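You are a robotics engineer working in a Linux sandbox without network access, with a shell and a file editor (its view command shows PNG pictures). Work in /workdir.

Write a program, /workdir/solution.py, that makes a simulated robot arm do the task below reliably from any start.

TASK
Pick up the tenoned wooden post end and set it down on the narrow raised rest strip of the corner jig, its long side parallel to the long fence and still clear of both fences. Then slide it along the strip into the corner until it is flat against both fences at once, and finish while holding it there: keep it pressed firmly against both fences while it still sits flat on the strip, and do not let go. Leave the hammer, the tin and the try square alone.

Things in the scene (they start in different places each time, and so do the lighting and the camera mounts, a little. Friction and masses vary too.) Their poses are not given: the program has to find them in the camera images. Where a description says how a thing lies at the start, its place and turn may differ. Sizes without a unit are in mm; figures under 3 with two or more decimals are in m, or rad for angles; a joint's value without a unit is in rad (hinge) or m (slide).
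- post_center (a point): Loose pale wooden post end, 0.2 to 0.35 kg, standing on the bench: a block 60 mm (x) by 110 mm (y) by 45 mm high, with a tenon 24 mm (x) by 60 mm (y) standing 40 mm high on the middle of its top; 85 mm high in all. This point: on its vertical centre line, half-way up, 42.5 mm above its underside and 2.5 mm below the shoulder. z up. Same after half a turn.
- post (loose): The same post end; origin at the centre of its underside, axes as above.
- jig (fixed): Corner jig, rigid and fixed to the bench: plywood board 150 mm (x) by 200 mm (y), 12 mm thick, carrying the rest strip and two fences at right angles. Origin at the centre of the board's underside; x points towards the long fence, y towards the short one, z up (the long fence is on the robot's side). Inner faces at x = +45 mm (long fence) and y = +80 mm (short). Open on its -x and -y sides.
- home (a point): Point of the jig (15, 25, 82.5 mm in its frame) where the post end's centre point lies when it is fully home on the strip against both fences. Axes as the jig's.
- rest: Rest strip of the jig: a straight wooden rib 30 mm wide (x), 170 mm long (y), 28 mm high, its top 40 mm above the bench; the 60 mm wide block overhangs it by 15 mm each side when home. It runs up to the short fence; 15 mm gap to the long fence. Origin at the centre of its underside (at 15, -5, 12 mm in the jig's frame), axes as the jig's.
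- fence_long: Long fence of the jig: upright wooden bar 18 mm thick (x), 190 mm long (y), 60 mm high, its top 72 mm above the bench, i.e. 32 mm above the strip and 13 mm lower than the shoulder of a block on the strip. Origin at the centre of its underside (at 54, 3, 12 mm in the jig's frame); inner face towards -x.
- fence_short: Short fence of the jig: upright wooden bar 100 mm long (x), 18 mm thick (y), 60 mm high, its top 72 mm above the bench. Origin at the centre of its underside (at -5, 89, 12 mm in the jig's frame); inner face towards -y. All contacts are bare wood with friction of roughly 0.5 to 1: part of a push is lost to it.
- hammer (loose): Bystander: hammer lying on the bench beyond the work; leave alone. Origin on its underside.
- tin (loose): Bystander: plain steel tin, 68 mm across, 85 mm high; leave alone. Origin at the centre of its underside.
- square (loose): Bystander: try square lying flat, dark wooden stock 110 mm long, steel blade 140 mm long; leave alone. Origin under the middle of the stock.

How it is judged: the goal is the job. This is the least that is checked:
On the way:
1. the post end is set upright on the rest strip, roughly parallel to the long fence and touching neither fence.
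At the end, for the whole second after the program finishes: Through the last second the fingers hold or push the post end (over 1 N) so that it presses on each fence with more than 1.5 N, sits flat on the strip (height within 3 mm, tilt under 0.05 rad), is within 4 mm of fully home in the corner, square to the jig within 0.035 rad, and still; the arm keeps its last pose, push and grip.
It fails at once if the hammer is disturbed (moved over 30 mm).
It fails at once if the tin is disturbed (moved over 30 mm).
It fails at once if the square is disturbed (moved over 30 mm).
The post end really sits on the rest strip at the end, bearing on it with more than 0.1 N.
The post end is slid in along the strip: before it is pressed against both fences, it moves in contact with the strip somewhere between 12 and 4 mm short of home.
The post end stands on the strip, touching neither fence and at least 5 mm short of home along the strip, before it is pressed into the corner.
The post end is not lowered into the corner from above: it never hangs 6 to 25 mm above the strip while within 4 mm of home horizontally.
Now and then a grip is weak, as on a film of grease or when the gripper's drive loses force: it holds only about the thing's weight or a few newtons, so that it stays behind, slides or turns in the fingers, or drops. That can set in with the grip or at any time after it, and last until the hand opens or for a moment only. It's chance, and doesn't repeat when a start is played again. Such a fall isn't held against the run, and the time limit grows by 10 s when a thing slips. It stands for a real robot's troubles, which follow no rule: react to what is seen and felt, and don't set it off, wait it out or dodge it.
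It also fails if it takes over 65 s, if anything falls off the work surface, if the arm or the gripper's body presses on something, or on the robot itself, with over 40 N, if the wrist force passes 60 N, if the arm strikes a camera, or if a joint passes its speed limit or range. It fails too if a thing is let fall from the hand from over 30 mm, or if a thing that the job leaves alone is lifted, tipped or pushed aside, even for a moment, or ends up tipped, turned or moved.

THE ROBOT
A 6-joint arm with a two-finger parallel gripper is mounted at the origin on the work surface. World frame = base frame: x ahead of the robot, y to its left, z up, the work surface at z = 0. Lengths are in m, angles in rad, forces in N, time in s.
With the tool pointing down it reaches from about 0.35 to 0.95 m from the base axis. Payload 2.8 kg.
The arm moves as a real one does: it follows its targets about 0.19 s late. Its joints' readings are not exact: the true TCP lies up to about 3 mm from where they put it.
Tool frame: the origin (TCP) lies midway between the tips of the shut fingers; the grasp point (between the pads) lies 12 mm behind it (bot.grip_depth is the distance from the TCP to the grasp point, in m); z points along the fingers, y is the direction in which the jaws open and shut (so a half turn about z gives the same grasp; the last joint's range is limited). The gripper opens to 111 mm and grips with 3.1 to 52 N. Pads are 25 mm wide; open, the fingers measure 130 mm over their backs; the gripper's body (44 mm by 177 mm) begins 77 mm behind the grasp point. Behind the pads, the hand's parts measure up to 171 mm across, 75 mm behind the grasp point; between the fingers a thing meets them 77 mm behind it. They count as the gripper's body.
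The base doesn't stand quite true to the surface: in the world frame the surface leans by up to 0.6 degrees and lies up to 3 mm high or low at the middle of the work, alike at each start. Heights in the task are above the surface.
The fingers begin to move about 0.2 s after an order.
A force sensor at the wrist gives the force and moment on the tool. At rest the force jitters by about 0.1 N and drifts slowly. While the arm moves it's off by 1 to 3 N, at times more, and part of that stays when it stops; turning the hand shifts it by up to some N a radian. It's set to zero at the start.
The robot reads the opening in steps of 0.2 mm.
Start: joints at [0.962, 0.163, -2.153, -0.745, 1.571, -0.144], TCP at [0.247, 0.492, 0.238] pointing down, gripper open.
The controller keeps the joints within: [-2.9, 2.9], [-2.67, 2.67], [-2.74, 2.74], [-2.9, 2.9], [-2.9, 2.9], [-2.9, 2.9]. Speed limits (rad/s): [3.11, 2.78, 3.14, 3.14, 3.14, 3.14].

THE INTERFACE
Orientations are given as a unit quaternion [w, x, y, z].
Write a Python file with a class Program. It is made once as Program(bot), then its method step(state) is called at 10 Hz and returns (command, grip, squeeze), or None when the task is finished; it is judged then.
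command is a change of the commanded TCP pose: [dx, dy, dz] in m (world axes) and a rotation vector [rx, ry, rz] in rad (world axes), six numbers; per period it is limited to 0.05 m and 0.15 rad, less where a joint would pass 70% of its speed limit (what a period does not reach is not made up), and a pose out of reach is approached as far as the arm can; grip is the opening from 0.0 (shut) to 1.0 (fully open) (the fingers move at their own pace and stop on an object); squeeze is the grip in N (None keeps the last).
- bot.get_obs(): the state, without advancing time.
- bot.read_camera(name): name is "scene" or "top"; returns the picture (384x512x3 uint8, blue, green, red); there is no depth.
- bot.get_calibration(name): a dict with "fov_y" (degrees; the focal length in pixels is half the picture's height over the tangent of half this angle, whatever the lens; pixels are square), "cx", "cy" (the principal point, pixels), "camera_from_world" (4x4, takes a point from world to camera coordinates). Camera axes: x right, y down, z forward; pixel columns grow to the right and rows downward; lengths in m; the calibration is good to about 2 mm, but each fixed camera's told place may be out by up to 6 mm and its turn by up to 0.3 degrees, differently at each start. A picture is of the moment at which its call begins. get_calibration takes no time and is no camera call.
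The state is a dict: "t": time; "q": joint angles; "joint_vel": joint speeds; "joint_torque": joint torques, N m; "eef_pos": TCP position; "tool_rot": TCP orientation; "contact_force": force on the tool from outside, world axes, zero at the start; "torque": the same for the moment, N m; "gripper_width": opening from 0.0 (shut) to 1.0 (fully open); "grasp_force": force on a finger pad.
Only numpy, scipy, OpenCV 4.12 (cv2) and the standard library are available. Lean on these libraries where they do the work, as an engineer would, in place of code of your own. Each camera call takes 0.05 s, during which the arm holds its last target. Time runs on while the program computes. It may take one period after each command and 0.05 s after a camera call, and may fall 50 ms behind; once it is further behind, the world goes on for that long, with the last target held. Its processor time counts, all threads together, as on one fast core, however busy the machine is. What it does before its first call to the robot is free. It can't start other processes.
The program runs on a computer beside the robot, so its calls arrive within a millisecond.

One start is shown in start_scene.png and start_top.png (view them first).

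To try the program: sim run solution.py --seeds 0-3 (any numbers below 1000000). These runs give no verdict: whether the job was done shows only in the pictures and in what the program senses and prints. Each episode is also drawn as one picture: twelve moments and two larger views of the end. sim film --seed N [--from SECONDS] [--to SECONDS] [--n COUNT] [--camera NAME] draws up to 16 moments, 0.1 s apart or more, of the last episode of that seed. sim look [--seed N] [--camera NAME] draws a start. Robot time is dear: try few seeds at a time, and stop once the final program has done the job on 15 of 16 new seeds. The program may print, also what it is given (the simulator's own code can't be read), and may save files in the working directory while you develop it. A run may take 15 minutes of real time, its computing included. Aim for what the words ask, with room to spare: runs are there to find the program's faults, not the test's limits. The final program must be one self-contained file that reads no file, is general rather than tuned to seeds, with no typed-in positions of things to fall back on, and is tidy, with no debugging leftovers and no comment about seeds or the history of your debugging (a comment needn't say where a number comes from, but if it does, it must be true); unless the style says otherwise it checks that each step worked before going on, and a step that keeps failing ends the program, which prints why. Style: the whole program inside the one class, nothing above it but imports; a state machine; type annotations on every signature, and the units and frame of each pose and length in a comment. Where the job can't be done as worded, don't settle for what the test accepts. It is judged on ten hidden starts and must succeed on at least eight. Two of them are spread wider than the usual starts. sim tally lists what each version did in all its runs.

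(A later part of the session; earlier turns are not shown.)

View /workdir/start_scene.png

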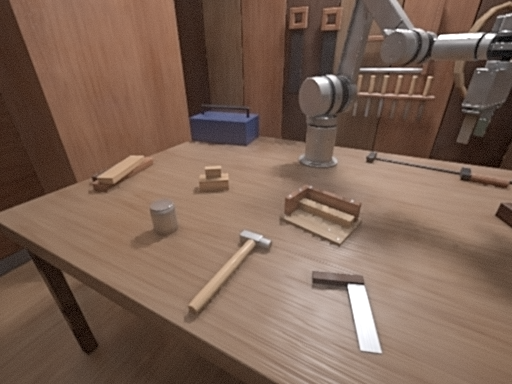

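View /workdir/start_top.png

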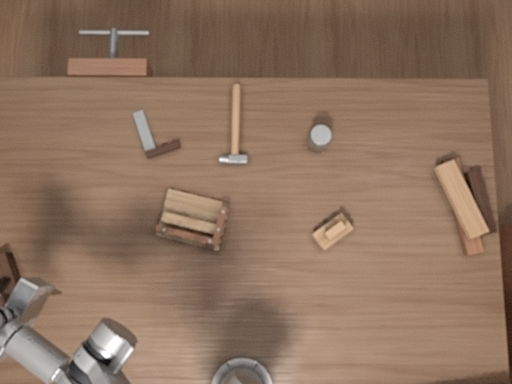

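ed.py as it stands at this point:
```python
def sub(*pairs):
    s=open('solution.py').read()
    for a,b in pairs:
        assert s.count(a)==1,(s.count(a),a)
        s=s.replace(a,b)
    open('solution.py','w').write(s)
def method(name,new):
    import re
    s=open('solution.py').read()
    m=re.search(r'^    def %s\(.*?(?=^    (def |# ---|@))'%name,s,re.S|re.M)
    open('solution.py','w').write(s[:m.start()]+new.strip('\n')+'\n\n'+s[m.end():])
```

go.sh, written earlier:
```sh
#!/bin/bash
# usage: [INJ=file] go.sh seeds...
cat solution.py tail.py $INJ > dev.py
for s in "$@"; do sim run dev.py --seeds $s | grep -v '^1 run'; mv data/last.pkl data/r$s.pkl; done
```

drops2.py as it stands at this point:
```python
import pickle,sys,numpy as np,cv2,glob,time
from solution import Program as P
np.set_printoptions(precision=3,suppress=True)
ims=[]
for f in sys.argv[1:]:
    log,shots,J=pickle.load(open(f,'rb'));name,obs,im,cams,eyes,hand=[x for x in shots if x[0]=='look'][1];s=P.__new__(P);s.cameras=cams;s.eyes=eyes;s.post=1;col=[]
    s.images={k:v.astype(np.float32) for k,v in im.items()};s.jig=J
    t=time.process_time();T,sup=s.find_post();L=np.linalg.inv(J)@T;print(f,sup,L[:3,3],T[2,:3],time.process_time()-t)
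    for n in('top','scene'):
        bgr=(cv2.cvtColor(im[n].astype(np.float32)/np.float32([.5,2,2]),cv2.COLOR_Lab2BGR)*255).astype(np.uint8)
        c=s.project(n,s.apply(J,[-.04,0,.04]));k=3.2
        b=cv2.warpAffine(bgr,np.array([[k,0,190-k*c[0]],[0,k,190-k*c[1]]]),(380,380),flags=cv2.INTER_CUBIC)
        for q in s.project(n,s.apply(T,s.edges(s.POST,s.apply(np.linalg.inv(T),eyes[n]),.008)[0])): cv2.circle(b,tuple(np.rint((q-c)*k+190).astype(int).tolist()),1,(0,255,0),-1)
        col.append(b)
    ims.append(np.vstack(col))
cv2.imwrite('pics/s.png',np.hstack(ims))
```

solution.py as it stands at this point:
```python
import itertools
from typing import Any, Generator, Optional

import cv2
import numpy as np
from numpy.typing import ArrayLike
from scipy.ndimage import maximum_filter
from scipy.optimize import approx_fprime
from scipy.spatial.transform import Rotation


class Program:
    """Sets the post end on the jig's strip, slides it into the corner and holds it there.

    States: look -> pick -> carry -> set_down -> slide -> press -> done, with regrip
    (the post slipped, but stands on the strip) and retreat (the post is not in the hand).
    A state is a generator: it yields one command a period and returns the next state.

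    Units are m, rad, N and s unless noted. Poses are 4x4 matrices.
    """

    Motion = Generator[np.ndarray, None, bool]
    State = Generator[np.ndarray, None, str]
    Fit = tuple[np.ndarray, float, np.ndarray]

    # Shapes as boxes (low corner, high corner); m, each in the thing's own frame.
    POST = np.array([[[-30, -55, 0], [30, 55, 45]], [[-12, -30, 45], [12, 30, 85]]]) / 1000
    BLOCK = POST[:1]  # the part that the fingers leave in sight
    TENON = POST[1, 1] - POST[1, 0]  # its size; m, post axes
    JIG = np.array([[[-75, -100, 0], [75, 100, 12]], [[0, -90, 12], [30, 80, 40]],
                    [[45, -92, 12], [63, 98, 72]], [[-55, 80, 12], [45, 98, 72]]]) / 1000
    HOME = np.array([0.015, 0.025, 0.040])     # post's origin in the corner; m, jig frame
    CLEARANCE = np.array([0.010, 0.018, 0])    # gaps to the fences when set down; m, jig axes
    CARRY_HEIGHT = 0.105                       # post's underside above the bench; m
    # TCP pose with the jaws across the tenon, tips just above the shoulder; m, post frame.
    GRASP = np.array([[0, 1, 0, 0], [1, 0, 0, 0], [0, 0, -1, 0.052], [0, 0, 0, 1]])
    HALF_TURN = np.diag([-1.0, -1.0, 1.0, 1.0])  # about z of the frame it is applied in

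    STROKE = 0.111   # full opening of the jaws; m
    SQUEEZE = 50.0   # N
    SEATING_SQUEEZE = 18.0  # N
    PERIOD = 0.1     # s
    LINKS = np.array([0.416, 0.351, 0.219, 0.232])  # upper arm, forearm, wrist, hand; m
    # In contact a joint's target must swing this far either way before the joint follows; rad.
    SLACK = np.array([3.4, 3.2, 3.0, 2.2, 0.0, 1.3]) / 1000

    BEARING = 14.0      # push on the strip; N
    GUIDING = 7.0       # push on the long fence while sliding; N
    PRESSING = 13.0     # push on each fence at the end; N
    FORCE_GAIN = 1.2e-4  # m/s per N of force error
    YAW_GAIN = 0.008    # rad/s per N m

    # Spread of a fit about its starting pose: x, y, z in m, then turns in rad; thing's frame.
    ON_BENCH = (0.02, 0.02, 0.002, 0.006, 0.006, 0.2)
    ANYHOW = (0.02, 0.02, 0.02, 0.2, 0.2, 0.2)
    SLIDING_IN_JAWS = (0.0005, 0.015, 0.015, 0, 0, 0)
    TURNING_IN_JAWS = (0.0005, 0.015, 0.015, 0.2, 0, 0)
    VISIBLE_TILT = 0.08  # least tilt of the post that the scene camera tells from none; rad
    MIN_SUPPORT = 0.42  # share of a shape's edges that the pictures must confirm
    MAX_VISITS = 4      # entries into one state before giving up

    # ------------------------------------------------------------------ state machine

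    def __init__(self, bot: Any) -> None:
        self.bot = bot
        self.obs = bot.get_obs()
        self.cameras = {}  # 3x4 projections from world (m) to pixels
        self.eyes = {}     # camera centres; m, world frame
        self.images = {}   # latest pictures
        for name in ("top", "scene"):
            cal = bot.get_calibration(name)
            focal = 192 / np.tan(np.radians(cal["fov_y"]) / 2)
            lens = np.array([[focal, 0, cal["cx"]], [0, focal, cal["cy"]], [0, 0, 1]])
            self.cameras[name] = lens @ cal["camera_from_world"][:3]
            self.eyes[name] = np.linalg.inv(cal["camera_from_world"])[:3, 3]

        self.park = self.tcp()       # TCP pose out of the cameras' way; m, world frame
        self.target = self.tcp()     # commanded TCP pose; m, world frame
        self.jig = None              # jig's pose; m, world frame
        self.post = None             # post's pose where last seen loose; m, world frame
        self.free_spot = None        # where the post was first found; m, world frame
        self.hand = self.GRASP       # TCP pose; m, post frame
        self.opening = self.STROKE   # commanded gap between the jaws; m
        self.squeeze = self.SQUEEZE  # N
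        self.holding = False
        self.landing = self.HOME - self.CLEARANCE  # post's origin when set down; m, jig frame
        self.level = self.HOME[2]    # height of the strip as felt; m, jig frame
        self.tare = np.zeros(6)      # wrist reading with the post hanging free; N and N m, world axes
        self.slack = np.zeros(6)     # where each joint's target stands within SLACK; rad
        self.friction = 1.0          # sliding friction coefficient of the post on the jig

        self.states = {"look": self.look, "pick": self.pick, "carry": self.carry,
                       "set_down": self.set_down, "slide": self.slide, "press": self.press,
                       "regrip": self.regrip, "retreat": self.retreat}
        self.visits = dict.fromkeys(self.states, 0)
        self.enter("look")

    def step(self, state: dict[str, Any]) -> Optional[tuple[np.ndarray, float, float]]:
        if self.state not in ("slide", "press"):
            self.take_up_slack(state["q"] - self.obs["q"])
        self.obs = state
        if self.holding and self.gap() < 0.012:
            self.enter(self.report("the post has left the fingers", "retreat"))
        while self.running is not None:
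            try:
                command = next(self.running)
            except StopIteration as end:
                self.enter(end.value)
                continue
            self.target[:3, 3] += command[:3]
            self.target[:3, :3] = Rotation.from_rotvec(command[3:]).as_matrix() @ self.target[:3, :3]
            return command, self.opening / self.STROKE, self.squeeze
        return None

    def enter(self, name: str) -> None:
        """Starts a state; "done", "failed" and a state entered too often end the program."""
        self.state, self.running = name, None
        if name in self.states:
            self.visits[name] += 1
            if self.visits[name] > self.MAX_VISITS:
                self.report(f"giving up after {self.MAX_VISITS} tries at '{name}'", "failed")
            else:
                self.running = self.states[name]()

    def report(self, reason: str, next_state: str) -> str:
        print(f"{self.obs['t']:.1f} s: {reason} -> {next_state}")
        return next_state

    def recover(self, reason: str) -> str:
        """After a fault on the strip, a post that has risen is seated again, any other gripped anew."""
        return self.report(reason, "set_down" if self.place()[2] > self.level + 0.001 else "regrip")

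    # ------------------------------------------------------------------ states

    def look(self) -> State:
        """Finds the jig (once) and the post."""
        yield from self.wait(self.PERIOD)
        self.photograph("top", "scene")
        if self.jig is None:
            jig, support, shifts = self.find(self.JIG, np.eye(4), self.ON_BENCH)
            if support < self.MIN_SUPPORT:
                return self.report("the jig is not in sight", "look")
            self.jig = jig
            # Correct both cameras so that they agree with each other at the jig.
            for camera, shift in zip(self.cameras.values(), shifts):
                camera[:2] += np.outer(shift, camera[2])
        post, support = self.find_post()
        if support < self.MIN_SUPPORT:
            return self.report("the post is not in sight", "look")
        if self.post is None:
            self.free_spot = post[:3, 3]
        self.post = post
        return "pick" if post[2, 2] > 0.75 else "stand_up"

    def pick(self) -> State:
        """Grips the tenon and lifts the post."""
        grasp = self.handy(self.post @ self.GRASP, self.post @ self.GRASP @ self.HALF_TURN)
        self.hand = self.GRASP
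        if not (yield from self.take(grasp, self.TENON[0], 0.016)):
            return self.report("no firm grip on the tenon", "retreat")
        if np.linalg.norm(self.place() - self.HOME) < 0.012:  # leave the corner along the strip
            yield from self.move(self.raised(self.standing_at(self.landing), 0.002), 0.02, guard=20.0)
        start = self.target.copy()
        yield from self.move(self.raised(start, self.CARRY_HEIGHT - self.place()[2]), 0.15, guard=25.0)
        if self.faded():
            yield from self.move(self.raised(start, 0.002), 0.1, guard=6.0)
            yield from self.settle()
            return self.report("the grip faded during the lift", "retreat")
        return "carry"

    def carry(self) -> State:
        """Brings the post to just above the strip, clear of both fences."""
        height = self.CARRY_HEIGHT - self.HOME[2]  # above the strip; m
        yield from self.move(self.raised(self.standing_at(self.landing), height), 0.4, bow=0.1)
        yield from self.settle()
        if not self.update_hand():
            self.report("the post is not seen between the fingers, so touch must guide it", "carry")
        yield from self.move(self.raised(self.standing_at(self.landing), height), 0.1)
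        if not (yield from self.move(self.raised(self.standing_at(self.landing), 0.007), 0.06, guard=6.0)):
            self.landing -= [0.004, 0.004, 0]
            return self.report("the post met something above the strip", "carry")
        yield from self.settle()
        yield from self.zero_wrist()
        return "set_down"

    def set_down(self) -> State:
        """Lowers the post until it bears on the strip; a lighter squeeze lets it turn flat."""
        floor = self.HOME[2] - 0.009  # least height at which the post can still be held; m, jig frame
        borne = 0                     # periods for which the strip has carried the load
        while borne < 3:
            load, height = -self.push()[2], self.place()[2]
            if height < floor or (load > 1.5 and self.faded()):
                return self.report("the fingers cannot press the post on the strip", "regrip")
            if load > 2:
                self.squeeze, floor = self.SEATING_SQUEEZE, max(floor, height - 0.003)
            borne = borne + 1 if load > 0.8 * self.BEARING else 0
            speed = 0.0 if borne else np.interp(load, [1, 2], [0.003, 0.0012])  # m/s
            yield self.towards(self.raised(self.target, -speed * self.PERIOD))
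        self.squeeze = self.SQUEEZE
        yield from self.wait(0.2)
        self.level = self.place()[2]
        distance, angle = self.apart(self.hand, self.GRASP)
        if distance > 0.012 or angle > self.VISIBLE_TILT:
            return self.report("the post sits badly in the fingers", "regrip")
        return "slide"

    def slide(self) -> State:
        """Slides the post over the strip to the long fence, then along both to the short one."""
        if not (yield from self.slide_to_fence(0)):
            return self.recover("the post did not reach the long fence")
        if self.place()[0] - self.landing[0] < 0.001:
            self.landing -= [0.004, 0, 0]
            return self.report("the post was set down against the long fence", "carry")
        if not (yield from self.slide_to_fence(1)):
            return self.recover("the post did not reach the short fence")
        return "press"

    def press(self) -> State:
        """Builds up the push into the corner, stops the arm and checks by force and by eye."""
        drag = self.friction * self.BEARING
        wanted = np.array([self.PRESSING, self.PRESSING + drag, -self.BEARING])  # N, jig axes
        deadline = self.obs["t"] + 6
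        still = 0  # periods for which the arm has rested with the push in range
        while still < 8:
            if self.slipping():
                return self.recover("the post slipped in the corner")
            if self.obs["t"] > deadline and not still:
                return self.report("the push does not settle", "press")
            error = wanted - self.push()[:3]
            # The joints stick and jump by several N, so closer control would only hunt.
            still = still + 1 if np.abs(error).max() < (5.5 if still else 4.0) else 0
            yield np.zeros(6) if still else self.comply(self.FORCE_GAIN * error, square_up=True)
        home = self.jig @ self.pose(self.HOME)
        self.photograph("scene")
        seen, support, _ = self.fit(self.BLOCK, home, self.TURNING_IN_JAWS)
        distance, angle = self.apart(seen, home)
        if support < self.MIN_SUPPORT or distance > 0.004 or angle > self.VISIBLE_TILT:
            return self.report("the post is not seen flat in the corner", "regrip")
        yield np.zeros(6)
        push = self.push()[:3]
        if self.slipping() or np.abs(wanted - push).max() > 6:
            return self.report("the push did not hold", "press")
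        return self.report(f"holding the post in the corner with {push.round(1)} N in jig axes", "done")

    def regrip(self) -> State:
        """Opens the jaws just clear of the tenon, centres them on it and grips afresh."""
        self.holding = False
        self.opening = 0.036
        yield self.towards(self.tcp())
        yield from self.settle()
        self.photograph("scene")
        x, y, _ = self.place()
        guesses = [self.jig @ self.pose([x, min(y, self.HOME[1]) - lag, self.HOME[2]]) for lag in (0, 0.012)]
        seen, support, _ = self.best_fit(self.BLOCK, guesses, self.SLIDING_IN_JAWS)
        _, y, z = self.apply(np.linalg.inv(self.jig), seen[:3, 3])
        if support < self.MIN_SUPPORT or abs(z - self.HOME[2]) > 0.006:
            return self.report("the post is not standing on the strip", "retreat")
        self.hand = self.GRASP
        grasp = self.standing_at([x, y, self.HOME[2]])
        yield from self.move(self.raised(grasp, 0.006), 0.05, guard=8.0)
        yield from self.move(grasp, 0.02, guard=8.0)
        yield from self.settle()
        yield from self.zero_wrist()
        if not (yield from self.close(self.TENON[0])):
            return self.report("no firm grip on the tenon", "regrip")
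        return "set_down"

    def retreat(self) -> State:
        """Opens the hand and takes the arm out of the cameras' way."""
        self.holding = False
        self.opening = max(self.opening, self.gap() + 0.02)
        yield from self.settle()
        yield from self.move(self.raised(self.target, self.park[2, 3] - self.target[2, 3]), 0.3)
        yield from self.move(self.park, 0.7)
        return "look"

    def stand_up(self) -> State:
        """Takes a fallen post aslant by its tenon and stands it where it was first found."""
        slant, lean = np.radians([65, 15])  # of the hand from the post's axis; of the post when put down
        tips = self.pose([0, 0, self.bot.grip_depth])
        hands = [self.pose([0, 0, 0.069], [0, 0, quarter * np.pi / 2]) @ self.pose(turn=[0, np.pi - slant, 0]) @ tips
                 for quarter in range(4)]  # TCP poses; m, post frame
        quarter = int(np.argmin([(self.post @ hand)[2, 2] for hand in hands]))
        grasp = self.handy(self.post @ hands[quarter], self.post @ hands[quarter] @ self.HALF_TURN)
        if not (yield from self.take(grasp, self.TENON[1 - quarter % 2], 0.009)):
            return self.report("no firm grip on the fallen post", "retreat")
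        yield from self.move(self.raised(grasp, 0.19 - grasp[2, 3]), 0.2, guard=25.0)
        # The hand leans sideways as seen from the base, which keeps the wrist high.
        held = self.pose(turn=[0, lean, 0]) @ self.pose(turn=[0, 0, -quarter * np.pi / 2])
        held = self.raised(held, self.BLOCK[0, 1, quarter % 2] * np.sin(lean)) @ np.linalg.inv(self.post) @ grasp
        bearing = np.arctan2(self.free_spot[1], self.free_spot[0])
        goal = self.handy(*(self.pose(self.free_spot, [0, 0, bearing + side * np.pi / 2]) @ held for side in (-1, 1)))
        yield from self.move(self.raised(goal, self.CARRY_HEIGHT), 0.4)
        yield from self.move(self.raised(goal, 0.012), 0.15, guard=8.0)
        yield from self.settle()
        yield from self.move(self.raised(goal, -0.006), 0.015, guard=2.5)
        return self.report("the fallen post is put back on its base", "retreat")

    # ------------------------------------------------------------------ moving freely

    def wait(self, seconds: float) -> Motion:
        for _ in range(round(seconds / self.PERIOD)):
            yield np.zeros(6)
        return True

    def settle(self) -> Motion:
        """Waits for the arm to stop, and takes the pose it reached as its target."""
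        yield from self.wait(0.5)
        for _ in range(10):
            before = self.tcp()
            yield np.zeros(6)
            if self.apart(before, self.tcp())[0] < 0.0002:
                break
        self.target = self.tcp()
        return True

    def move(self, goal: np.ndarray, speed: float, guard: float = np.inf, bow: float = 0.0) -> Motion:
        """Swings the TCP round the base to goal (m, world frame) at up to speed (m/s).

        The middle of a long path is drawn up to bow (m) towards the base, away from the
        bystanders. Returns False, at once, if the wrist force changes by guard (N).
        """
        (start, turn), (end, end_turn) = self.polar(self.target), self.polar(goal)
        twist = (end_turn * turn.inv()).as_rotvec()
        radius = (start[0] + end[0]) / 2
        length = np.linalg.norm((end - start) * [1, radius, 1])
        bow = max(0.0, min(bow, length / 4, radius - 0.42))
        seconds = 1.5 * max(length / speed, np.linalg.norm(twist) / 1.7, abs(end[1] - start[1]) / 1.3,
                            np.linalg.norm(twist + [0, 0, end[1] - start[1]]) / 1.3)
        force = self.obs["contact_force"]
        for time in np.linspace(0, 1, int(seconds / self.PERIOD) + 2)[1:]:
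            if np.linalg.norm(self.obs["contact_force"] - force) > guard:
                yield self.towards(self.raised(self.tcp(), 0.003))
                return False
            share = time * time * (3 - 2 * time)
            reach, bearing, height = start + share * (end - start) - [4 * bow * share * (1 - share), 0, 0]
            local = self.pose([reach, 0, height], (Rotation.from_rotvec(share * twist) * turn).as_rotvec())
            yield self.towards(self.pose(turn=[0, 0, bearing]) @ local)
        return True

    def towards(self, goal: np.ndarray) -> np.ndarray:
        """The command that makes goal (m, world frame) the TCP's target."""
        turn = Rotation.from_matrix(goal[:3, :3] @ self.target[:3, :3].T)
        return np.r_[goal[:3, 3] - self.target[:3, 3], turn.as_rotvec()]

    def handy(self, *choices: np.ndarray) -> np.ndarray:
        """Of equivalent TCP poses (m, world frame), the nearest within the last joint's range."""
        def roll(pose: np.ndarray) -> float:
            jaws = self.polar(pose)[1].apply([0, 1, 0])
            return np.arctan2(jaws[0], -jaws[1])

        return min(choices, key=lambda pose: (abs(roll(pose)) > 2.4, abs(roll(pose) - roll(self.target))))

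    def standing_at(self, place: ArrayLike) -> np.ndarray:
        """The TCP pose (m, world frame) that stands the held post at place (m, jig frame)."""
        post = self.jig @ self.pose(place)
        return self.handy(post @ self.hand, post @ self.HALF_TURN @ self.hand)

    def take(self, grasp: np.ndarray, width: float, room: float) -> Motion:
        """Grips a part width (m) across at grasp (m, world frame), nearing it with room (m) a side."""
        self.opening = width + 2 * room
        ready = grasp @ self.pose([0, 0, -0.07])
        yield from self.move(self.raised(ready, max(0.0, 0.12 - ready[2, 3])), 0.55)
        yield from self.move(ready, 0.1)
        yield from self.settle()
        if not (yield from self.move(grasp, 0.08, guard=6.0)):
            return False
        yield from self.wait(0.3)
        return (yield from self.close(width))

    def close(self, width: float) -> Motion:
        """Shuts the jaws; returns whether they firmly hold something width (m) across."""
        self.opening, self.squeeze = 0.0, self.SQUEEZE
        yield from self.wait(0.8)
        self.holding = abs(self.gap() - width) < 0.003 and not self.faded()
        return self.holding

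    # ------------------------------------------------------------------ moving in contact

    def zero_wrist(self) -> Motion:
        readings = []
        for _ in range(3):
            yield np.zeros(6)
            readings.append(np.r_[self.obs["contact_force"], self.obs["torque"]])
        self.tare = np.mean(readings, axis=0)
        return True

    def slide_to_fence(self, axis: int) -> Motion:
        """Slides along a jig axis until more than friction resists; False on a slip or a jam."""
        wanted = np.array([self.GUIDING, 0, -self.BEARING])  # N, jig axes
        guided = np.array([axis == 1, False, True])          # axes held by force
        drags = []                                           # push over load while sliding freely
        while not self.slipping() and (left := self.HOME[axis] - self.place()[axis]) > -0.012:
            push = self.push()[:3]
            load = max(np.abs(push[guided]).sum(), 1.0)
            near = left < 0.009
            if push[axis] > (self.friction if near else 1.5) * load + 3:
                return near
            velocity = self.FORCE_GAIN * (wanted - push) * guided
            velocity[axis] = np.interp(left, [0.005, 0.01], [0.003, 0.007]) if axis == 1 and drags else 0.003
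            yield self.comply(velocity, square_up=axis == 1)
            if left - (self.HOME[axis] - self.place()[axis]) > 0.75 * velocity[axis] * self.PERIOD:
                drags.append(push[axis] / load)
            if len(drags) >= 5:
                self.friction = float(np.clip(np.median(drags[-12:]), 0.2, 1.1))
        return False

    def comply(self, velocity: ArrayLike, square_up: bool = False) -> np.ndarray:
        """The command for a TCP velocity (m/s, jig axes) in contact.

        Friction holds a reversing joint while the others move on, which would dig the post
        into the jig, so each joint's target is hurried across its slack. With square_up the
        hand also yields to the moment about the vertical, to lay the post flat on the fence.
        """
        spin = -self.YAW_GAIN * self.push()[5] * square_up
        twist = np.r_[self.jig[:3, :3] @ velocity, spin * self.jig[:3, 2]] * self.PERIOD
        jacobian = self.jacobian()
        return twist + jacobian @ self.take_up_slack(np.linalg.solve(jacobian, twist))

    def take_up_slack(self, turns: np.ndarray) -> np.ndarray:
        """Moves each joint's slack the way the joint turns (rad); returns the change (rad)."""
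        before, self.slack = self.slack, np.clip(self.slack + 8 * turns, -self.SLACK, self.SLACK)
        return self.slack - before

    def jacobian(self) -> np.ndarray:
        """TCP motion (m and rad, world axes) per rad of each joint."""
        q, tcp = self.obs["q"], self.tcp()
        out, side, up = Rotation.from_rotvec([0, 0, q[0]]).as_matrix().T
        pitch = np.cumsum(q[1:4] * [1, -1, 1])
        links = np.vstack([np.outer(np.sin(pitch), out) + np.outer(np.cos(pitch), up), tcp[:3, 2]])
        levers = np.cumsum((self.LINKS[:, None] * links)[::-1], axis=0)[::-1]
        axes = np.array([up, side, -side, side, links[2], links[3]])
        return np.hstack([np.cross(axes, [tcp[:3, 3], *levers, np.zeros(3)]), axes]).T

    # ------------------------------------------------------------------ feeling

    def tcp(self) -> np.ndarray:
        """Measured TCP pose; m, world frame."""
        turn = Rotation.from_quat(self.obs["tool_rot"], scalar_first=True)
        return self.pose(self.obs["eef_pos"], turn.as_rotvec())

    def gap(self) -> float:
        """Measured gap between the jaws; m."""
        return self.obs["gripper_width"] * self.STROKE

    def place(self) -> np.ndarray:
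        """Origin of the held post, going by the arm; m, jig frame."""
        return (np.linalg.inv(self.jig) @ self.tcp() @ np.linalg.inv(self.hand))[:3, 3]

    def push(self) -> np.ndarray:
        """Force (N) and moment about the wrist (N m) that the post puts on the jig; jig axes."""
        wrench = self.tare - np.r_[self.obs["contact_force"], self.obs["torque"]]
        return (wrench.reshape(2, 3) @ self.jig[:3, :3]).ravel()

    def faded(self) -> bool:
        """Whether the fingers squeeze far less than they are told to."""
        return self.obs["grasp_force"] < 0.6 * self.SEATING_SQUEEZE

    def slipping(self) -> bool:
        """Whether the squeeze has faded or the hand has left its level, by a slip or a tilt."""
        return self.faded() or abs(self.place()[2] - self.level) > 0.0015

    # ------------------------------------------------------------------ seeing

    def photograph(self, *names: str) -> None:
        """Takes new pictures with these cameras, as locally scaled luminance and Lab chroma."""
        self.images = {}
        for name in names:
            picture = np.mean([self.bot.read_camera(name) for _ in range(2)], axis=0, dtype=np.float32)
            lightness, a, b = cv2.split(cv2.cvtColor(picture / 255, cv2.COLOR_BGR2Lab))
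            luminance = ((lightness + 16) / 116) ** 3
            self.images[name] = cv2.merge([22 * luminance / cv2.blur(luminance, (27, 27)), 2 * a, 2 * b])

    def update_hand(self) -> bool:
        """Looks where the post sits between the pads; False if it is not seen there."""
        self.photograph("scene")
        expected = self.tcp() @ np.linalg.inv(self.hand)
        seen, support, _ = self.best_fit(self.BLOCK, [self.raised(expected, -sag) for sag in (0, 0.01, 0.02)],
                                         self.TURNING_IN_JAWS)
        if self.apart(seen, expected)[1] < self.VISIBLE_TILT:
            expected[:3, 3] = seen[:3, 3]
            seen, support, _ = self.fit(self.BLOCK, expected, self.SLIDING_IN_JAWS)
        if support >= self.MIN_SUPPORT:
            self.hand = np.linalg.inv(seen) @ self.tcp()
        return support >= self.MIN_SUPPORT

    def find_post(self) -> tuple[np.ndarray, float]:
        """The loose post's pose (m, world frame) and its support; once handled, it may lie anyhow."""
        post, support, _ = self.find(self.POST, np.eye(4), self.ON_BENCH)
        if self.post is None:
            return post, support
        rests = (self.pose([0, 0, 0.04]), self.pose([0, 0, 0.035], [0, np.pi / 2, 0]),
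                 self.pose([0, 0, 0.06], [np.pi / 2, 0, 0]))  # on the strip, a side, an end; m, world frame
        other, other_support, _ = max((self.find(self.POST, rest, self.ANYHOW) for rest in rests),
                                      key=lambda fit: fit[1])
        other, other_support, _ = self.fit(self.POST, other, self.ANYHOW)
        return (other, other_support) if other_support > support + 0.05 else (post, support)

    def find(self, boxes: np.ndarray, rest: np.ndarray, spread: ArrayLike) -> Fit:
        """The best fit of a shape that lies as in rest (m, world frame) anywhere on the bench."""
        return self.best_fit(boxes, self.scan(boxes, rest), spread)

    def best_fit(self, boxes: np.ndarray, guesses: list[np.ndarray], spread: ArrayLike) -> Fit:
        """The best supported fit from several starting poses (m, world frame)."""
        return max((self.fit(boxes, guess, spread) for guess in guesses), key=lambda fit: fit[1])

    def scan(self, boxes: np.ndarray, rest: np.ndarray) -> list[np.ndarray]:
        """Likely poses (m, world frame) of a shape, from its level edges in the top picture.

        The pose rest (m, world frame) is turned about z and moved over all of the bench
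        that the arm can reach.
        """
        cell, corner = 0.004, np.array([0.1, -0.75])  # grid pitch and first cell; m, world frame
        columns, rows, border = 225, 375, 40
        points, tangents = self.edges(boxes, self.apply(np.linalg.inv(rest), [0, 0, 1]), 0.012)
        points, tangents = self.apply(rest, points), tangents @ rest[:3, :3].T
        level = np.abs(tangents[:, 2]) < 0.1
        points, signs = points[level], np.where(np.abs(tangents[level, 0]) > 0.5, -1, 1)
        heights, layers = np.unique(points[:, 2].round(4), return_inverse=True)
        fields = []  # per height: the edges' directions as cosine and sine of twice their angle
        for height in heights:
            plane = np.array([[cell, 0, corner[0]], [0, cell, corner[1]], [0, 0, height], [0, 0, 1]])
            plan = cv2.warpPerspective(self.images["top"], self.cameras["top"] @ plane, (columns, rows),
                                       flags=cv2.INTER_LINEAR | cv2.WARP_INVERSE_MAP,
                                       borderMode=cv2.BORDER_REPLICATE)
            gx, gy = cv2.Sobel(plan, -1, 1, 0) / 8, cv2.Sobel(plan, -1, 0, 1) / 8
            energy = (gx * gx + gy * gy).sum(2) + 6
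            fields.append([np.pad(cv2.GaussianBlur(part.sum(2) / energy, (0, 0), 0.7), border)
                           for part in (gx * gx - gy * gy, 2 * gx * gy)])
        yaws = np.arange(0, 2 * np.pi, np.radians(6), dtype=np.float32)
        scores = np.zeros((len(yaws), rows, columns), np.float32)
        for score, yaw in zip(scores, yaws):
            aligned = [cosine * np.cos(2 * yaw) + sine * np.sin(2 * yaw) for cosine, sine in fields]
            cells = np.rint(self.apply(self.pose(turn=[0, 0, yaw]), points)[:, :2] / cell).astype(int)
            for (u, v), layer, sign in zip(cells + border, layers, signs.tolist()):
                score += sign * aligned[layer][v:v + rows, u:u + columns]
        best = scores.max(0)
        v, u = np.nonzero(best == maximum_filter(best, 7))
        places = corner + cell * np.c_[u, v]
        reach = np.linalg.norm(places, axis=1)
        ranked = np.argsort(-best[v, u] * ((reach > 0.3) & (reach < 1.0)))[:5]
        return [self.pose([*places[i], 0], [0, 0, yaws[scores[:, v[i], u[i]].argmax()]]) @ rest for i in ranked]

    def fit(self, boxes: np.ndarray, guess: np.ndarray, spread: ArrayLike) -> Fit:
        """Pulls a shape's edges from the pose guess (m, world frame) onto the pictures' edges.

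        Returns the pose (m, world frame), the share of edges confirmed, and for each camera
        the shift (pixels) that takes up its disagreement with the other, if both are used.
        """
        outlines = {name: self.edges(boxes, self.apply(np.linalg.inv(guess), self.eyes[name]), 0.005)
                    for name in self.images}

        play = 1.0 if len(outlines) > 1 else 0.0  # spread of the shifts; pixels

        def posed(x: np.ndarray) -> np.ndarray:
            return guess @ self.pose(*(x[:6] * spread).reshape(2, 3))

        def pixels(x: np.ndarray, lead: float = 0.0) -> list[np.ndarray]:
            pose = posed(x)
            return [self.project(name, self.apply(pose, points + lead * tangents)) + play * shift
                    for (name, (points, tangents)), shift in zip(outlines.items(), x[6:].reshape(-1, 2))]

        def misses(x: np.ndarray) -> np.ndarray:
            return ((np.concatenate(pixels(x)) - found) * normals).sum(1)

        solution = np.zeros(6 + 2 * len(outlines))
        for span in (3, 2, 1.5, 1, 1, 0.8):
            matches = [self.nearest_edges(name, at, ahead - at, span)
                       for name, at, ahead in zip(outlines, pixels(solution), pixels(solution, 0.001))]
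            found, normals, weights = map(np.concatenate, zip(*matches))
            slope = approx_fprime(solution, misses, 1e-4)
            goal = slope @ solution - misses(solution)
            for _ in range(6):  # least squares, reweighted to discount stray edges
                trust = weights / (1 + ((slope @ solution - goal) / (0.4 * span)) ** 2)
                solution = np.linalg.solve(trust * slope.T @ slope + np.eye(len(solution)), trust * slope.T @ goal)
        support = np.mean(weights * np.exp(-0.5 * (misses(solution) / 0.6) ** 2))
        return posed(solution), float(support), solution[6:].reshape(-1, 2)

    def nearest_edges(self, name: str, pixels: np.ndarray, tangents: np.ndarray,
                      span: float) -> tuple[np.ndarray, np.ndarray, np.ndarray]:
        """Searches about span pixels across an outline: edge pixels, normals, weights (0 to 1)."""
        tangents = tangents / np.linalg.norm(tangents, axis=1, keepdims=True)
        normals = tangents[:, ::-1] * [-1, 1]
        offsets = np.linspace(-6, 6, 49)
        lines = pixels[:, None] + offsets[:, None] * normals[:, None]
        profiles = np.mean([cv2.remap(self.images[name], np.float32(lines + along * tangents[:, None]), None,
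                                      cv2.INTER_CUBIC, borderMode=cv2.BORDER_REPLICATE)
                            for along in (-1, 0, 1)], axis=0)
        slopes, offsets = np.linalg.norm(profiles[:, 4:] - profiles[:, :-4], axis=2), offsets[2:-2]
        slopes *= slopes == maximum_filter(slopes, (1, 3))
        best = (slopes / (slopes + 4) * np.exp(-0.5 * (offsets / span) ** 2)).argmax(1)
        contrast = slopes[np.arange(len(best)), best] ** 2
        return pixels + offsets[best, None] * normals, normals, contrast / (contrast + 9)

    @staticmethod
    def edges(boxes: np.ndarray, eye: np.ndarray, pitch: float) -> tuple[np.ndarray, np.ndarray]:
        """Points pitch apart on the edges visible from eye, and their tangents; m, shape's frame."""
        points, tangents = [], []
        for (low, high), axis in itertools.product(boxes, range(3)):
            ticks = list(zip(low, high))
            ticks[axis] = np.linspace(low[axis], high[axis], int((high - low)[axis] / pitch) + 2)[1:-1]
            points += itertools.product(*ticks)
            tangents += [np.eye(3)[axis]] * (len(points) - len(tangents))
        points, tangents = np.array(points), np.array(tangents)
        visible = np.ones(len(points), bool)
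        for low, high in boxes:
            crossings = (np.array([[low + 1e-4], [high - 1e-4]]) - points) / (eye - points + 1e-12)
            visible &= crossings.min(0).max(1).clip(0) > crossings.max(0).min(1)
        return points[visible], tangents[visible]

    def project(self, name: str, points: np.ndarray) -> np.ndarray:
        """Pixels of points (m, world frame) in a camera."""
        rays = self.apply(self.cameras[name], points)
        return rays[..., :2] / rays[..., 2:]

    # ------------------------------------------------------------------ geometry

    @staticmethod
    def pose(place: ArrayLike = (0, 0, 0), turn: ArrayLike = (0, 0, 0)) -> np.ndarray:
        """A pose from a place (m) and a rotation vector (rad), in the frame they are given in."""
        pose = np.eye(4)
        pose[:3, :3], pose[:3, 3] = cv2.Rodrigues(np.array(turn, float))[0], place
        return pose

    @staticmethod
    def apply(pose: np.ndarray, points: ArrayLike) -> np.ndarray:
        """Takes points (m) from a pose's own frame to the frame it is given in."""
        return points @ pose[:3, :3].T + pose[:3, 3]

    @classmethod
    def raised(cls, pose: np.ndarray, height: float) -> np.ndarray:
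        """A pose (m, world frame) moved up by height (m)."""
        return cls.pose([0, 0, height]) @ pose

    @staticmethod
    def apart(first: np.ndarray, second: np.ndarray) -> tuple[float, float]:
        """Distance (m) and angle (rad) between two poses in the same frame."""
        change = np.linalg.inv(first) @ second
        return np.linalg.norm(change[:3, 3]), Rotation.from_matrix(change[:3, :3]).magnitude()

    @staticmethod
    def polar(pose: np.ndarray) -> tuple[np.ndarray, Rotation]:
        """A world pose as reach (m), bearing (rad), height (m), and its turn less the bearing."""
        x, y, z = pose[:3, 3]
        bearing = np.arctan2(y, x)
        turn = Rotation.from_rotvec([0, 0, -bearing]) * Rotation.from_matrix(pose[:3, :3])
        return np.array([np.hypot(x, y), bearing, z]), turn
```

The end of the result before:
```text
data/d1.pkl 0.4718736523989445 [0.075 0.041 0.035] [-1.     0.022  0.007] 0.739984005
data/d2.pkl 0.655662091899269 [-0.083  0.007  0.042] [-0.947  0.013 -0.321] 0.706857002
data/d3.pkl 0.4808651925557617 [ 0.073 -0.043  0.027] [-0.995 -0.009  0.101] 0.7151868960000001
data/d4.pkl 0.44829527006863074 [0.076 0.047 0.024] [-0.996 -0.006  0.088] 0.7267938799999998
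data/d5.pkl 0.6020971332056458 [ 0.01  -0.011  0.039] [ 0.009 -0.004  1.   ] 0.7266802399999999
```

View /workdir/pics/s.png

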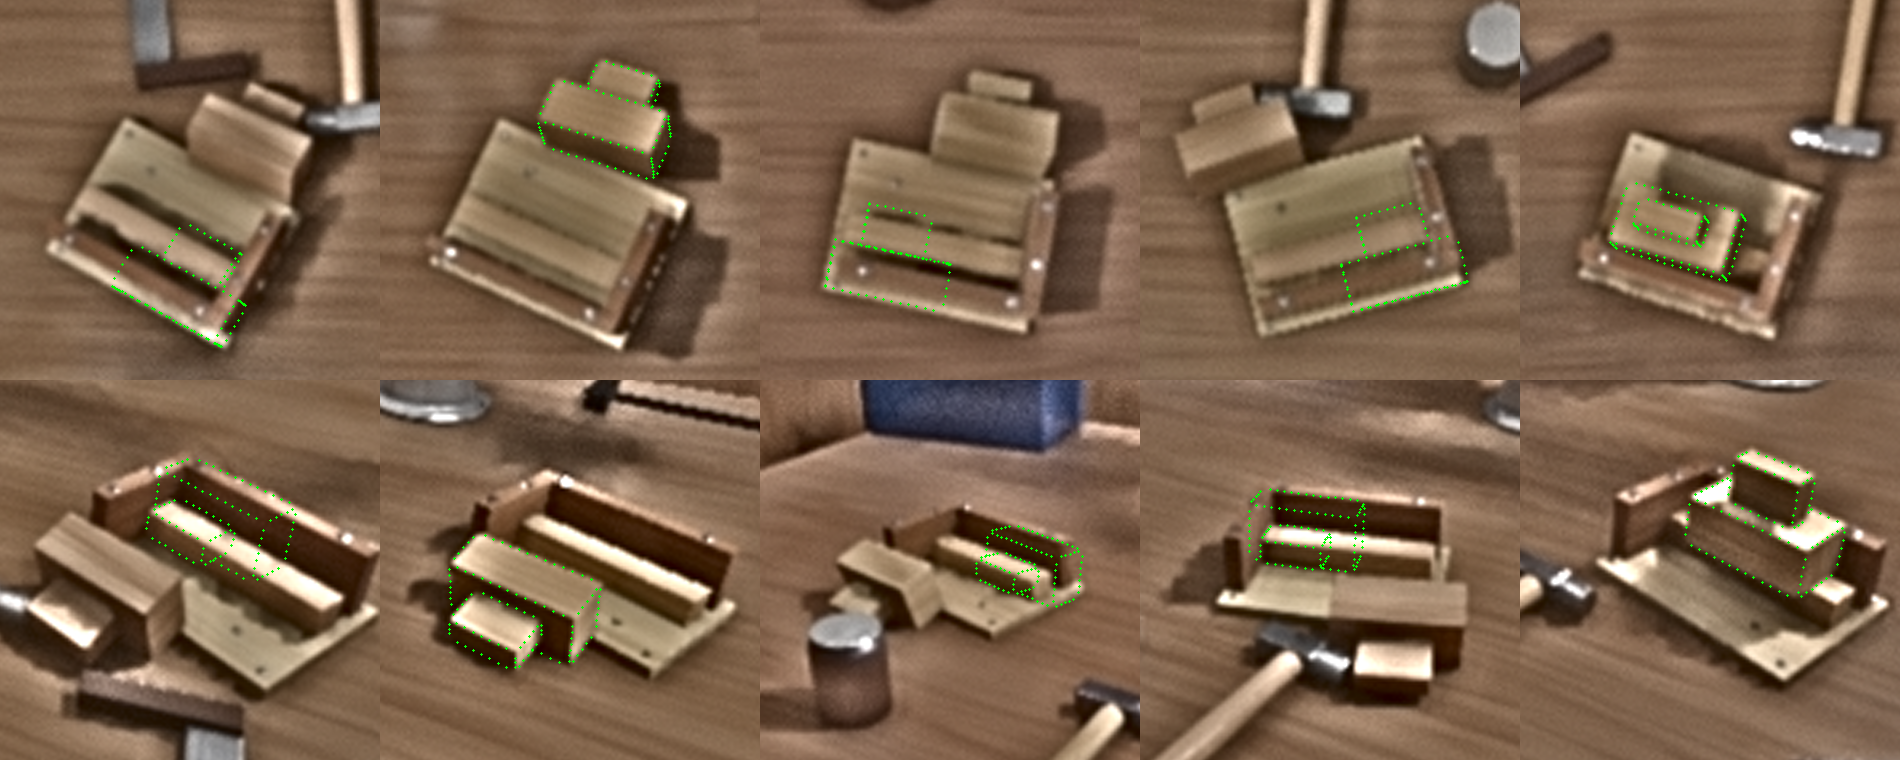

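```bash
cd /workdir; cat > e6.py <<'E'
from ed import *
method('find_post','''
    def find_post(self) -> Optional[np.ndarray]:
        """The loose post's pose (m, world frame), if it is seen; once handled, it may lie anyhow."""
        standing, support, _ = self.best_fit(self.POST, self.scan(self.POST, np.eye(4)), self.ON_BENCH)
        if self.post is not None and support < self.SURE_SUPPORT + 0.05:
            change = np.linalg.norm(cv2.blur(self.images["top"] - self.first_view, (3, 3)), axis=2)
            changed = maximum_filter(change > 4, 5)
            # Turns (rad, world axes) that tip it, each with the height (m) of the block's centre.
            tips = [([0, 0, 0], 0.06), ([0, 0.5, 0], 0.06), ([0, 1.1, 0], 0.05), ([0, 1.57, 0], 0.035),
                    ([0, 1.9, 0], 0.04), ([0, 2.2, 0], 0.045), ([0.4, 0, 0], 0.07), ([0.9, 0, 0], 0.06),
                    ([1.57, 0, 0], 0.06)]
            rests = [self.pose([0, 0, height], turn) @ self.pose(-self.BLOCK[0].mean(0)) for turn, height in tips]
            guesses = [guess for rest in rests for guess in self.scan(self.POST, rest, changed)[:3]]
            fallen = self.best_fit(self.POST, guesses, self.ANYHOW)[0]
            fallen, fallen_support, _ = self.fit(self.POST, fallen, self.ANYHOW)
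            if fallen_support > max(support + 0.05, self.SURE_SUPPORT):
                return fallen
        inside_jig = np.all(np.abs(self.apply(np.linalg.inv(self.jig), standing[:3, 3])[:2]) < self.JIG[0, 1, :2])
        return standing if support > self.MIN_SUPPORT and not inside_jig else None
''')
method('find','')
sub(('\n\n\n\n    def best_fit','\n\n    def best_fit'),
('self.find(self.JIG, np.eye(4), self.ON_BENCH)','self.best_fit(self.JIG, self.scan(self.JIG, np.eye(4)), self.ON_BENCH)'),
('''        post, support = self.find_post()
        if support < self.MIN_SUPPORT:''','''        post = self.find_post()
        if post is None:'''),
('self.free_spot = post[:3, 3]','self.free_spot, self.first_view = post[:3, 3], self.images["top"]'),
('''        self.hand = self.GRASP       #''','''        self.first_view = None       # the top picture in which it was found
        self.hand = self.GRASP       #'''),
('''    MAX_VISITS''','''    SURE_SUPPORT = 0.5  # the same for a fit that is free in all six axes
    MAX_VISITS'''),
('def scan(self, boxes: np.ndarray, rest: np.ndarray)','def scan(self, boxes: np.ndarray, rest: np.ndarray, mask: Optional[np.ndarray] = None)'),
('''        that the arm can reach.''','''        that the arm can reach. With a mask of the picture, only the edges within it count.'''),
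('''        fields = []''','''        picture = self.images["top"]
        picture = np.dstack([picture, np.ones(picture.shape[:2], bool) if mask is None else mask])
        fields = []'''),
('cv2.warpPerspective(self.images["top"],','cv2.warpPerspective(picture,'),
('gx, gy = cv2.Sobel(plan, -1, 1, 0) / 8, cv2.Sobel(plan, -1, 0, 1) / 8','gx, gy = (cv2.Sobel(plan, -1, *order)[..., :3] * plan[..., 3:] / 8 for order in ((1, 0), (0, 1)))'),
('''        grasp = self.handy(self.post @ hands[quarter], self.post @ hands[quarter] @ self.HALF_TURN)
''','''        grasp = self.handy(self.post @ hands[quarter], self.post @ hands[quarter] @ self.HALF_TURN)
'''))
E
python3 e6.py; sed -i "s/T,sup=s.find_post();/s.first_view=shots[0][2]['top'].astype(np.float32);T=s.find_post();sup=s.fit(s.POST,T,s.ANYHOW)[1];/" drops2.py; OMP_NUM_THREADS=1 python3 drops2.py data/d[1-5].pkl
```

View /workdir/pics/s.png

```text
data/d1.pkl 0.6290045629880412 [-0.08   0.031  0.042] [-0.942  0.009 -0.337] 1.622416474
data/d2.pkl 0.6568341869890411 [-0.083  0.007  0.042] [-0.947  0.011 -0.321] 1.5956131329999996
data/d3.pkl 0.5893745346304405 [-0.078  0.031  0.043] [-0.946 -0.005 -0.325] 1.5977377639999997
data/d4.pkl 0.6634644362324125 [-0.078 -0.07   0.043] [-0.949  0.004 -0.317] 1.5286579069999995
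data/d5.pkl 0.6161181547298581 [ 0.012 -0.011  0.04 ] [ 0.039 -0.001  0.999] 1.615266031
```

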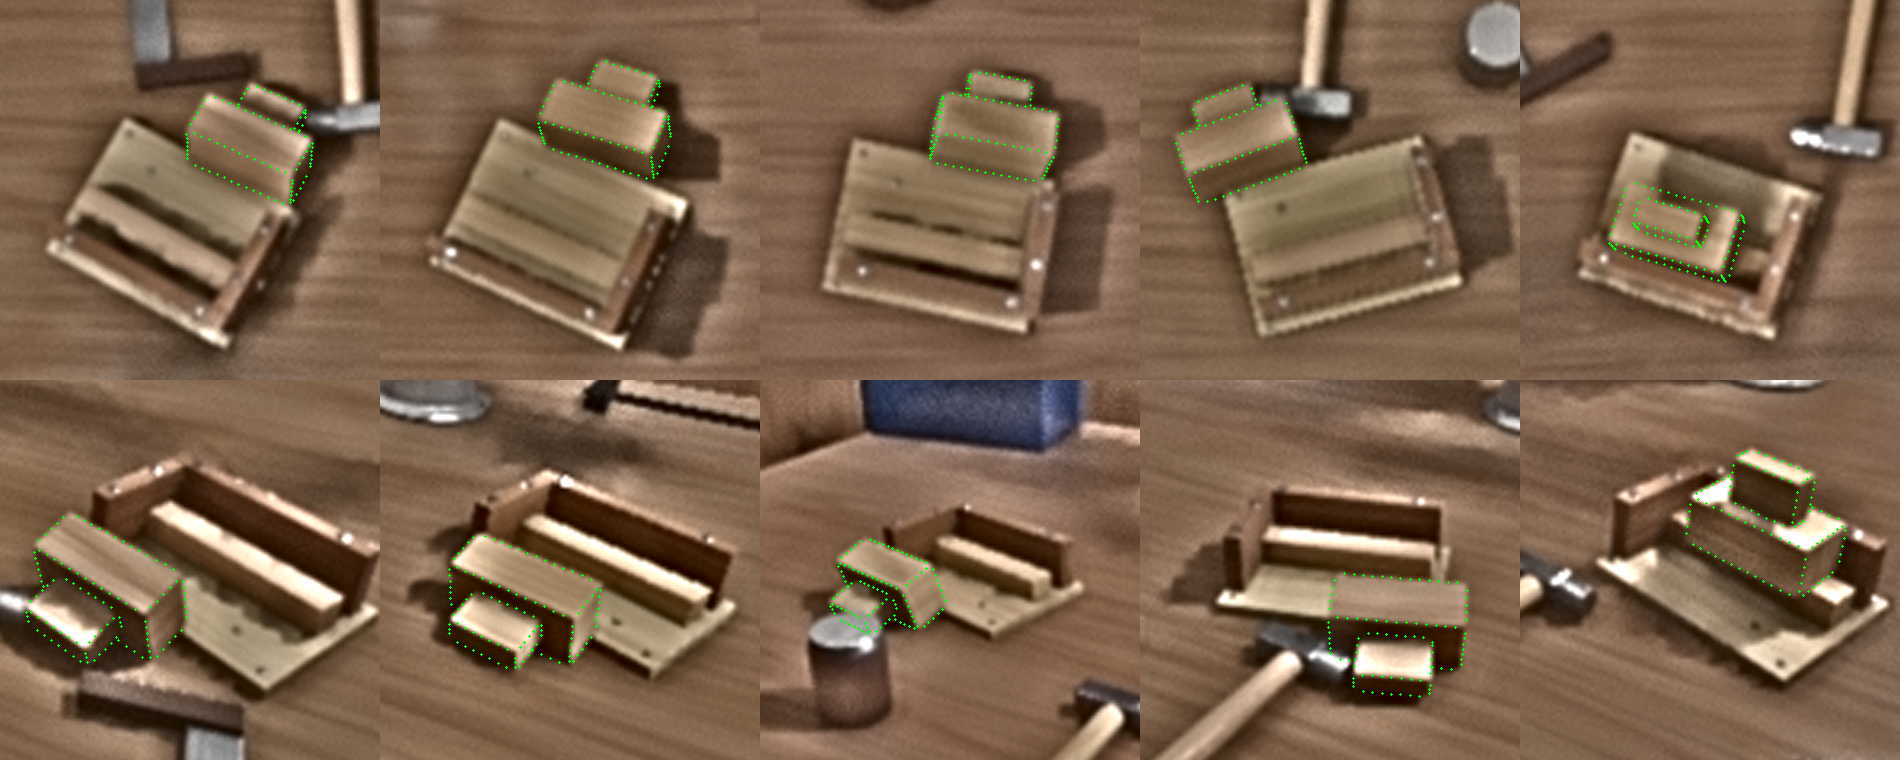

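```bash
cd /workdir; cat > e7.py <<'E'
from ed import *
sub(('np.radians([65, 15])','np.radians([80, 25])'),
('tips = self.pose([0, 0, self.bot.grip_depth])',"tips = self.pose([0, 0, 0.007])     # past the tenon's middle; m, tool frame"),
('''        if not (yield from self.take(grasp, self.TENON[1 - quarter % 2], 0.009)):
''','''        width = self.TENON[1 - quarter % 2]
        if not self.room_for_fingers(grasp, width / 2 + 0.02):
            return self.report("the fallen post lies too near a bystander to be taken", "failed")
        if not (yield from self.take(grasp, width, 0.009)):
'''),
('''    def best_fit(self''','''    def room_for_fingers(self, grasp: np.ndarray, reach: float) -> bool:
        """Whether no bystander lies within reach (m) of grasp (m, world frame) along the jaws.

        Their steel and dark wood have much less colour than the bench, the jig and the post.
        """
        footprint = list(itertools.product(np.linspace(-0.015, 0.015, 7), np.linspace(-reach, reach, 21), [0]))
        pixels = np.float32(self.project("top", self.apply(grasp, footprint)))
        colour = np.linalg.norm(self.first_view[..., 1:], axis=2)
        return cv2.remap(colour, pixels[None], None, cv2.INTER_LINEAR).min() > 0.5 * np.median(colour)

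    def best_fit(self'''))
E
python3 e7.py; sed -i '/s.name in/,+1d' inj_drop.py
for c in "2 0.13" "10 0.09" "9 0.12" "7 0.45"; do set -- $c; (cat inj_drop.py; echo "DIST=$2") > inj.py; INJ=inj.py ./go.sh $1 | grep -v fit; done
```

```text
seed 2: ran (14.57 s, 2.57 s of it while the program computed)
  peaks (forces smoothed over 0.04 s; joint_speed as a share of its limit): {'wrist_N': 3.31, 'joint_speed': 0.33}
  printed:
      [0.0 look]
      [0.1 pick]
      [7.4 carry]
       drop at [-0.03176216  0.11453705  0.10875472]
    9.4 s: the post has left the fingers -> retreat
      [9.4 retreat]
      [11.2 look]
      [11.3 stand_up]
seed 2 drawn, picture: /workdir/pics/film_30_2.png
seed 10: ran (17.83 s, 4.23 s of it while the program computed)
  peaks (forces smoothed over 0.04 s; joint_speed as a share of its limit): {'wrist_N': 5.43, 'joint_speed': 0.31}
  printed:
      [0.0 look]
      [0.1 pick]
      [8.0 carry]
       drop at [0.01607764 0.08822936 0.10896826]
    10.3 s: the post has left the fingers -> retreat
      [10.3 retreat]
      [12.5 look]
    12.6 s: the post is not in sight -> look
      [12.6 look]
      [14.6 stand_up]
seed 10 drawn, picture: /workdir/pics/film_31_10.png
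seed 9: ran (16.43 s, 2.43 s of it while the program computed)
  peaks (forces smoothed over 0.04 s; joint_speed as a share of its limit): {'wrist_N': 7.35, 'joint_speed': 0.27}
  printed:
      [0.0 look]
      [0.1 pick]
      [7.0 carry]
       drop at [-0.0046795  -0.10898212  0.10590077]
    9.2 s: the post has left the fingers -> retreat
      [9.2 retreat]
      [13.1 look]
      [13.2 stand_up]
seed 9 drawn, picture: /workdir/pics/film_32_9.png
seed 7: ran (40.82 s, 0.92 s of it while the program computed)
  peaks (forces smoothed over 0.04 s; joint_speed as a share of its limit): {'wrist_N': 25.14, 'joint_speed': 0.27}
  printed:
      [0.0 look]
      [0.1 pick]
      [7.1 carry]
       drop at [ 0.11113204 -0.42846235  0.10344894]
    8.5 s: the post has left the fingers -> retreat
      [8.5 retreat]
      [12.9 look]
      [13.0 pick]
      [19.6 carry]
      [24.5 set_down]
      [27.9 slide] [ 3.7  7.2 40.2] [ -2.86   0.11 -13.4   -0.01] mu 1.00
      [37.2 press] [15.8 26.2 40.2] [  4.01   9.52 -20.09   0.08] mu 0.22
    39.5 s: holding the post in the corner with [ 12.2  13.3 -10.7] N in jig axes -> done
      [39.5 done] [15.8 26.1 40.3] [ 12.17  13.3  -10.73   0.08] mu 0.22
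seed 7 drawn, picture: /workdir/pics/film_33_7.png
```

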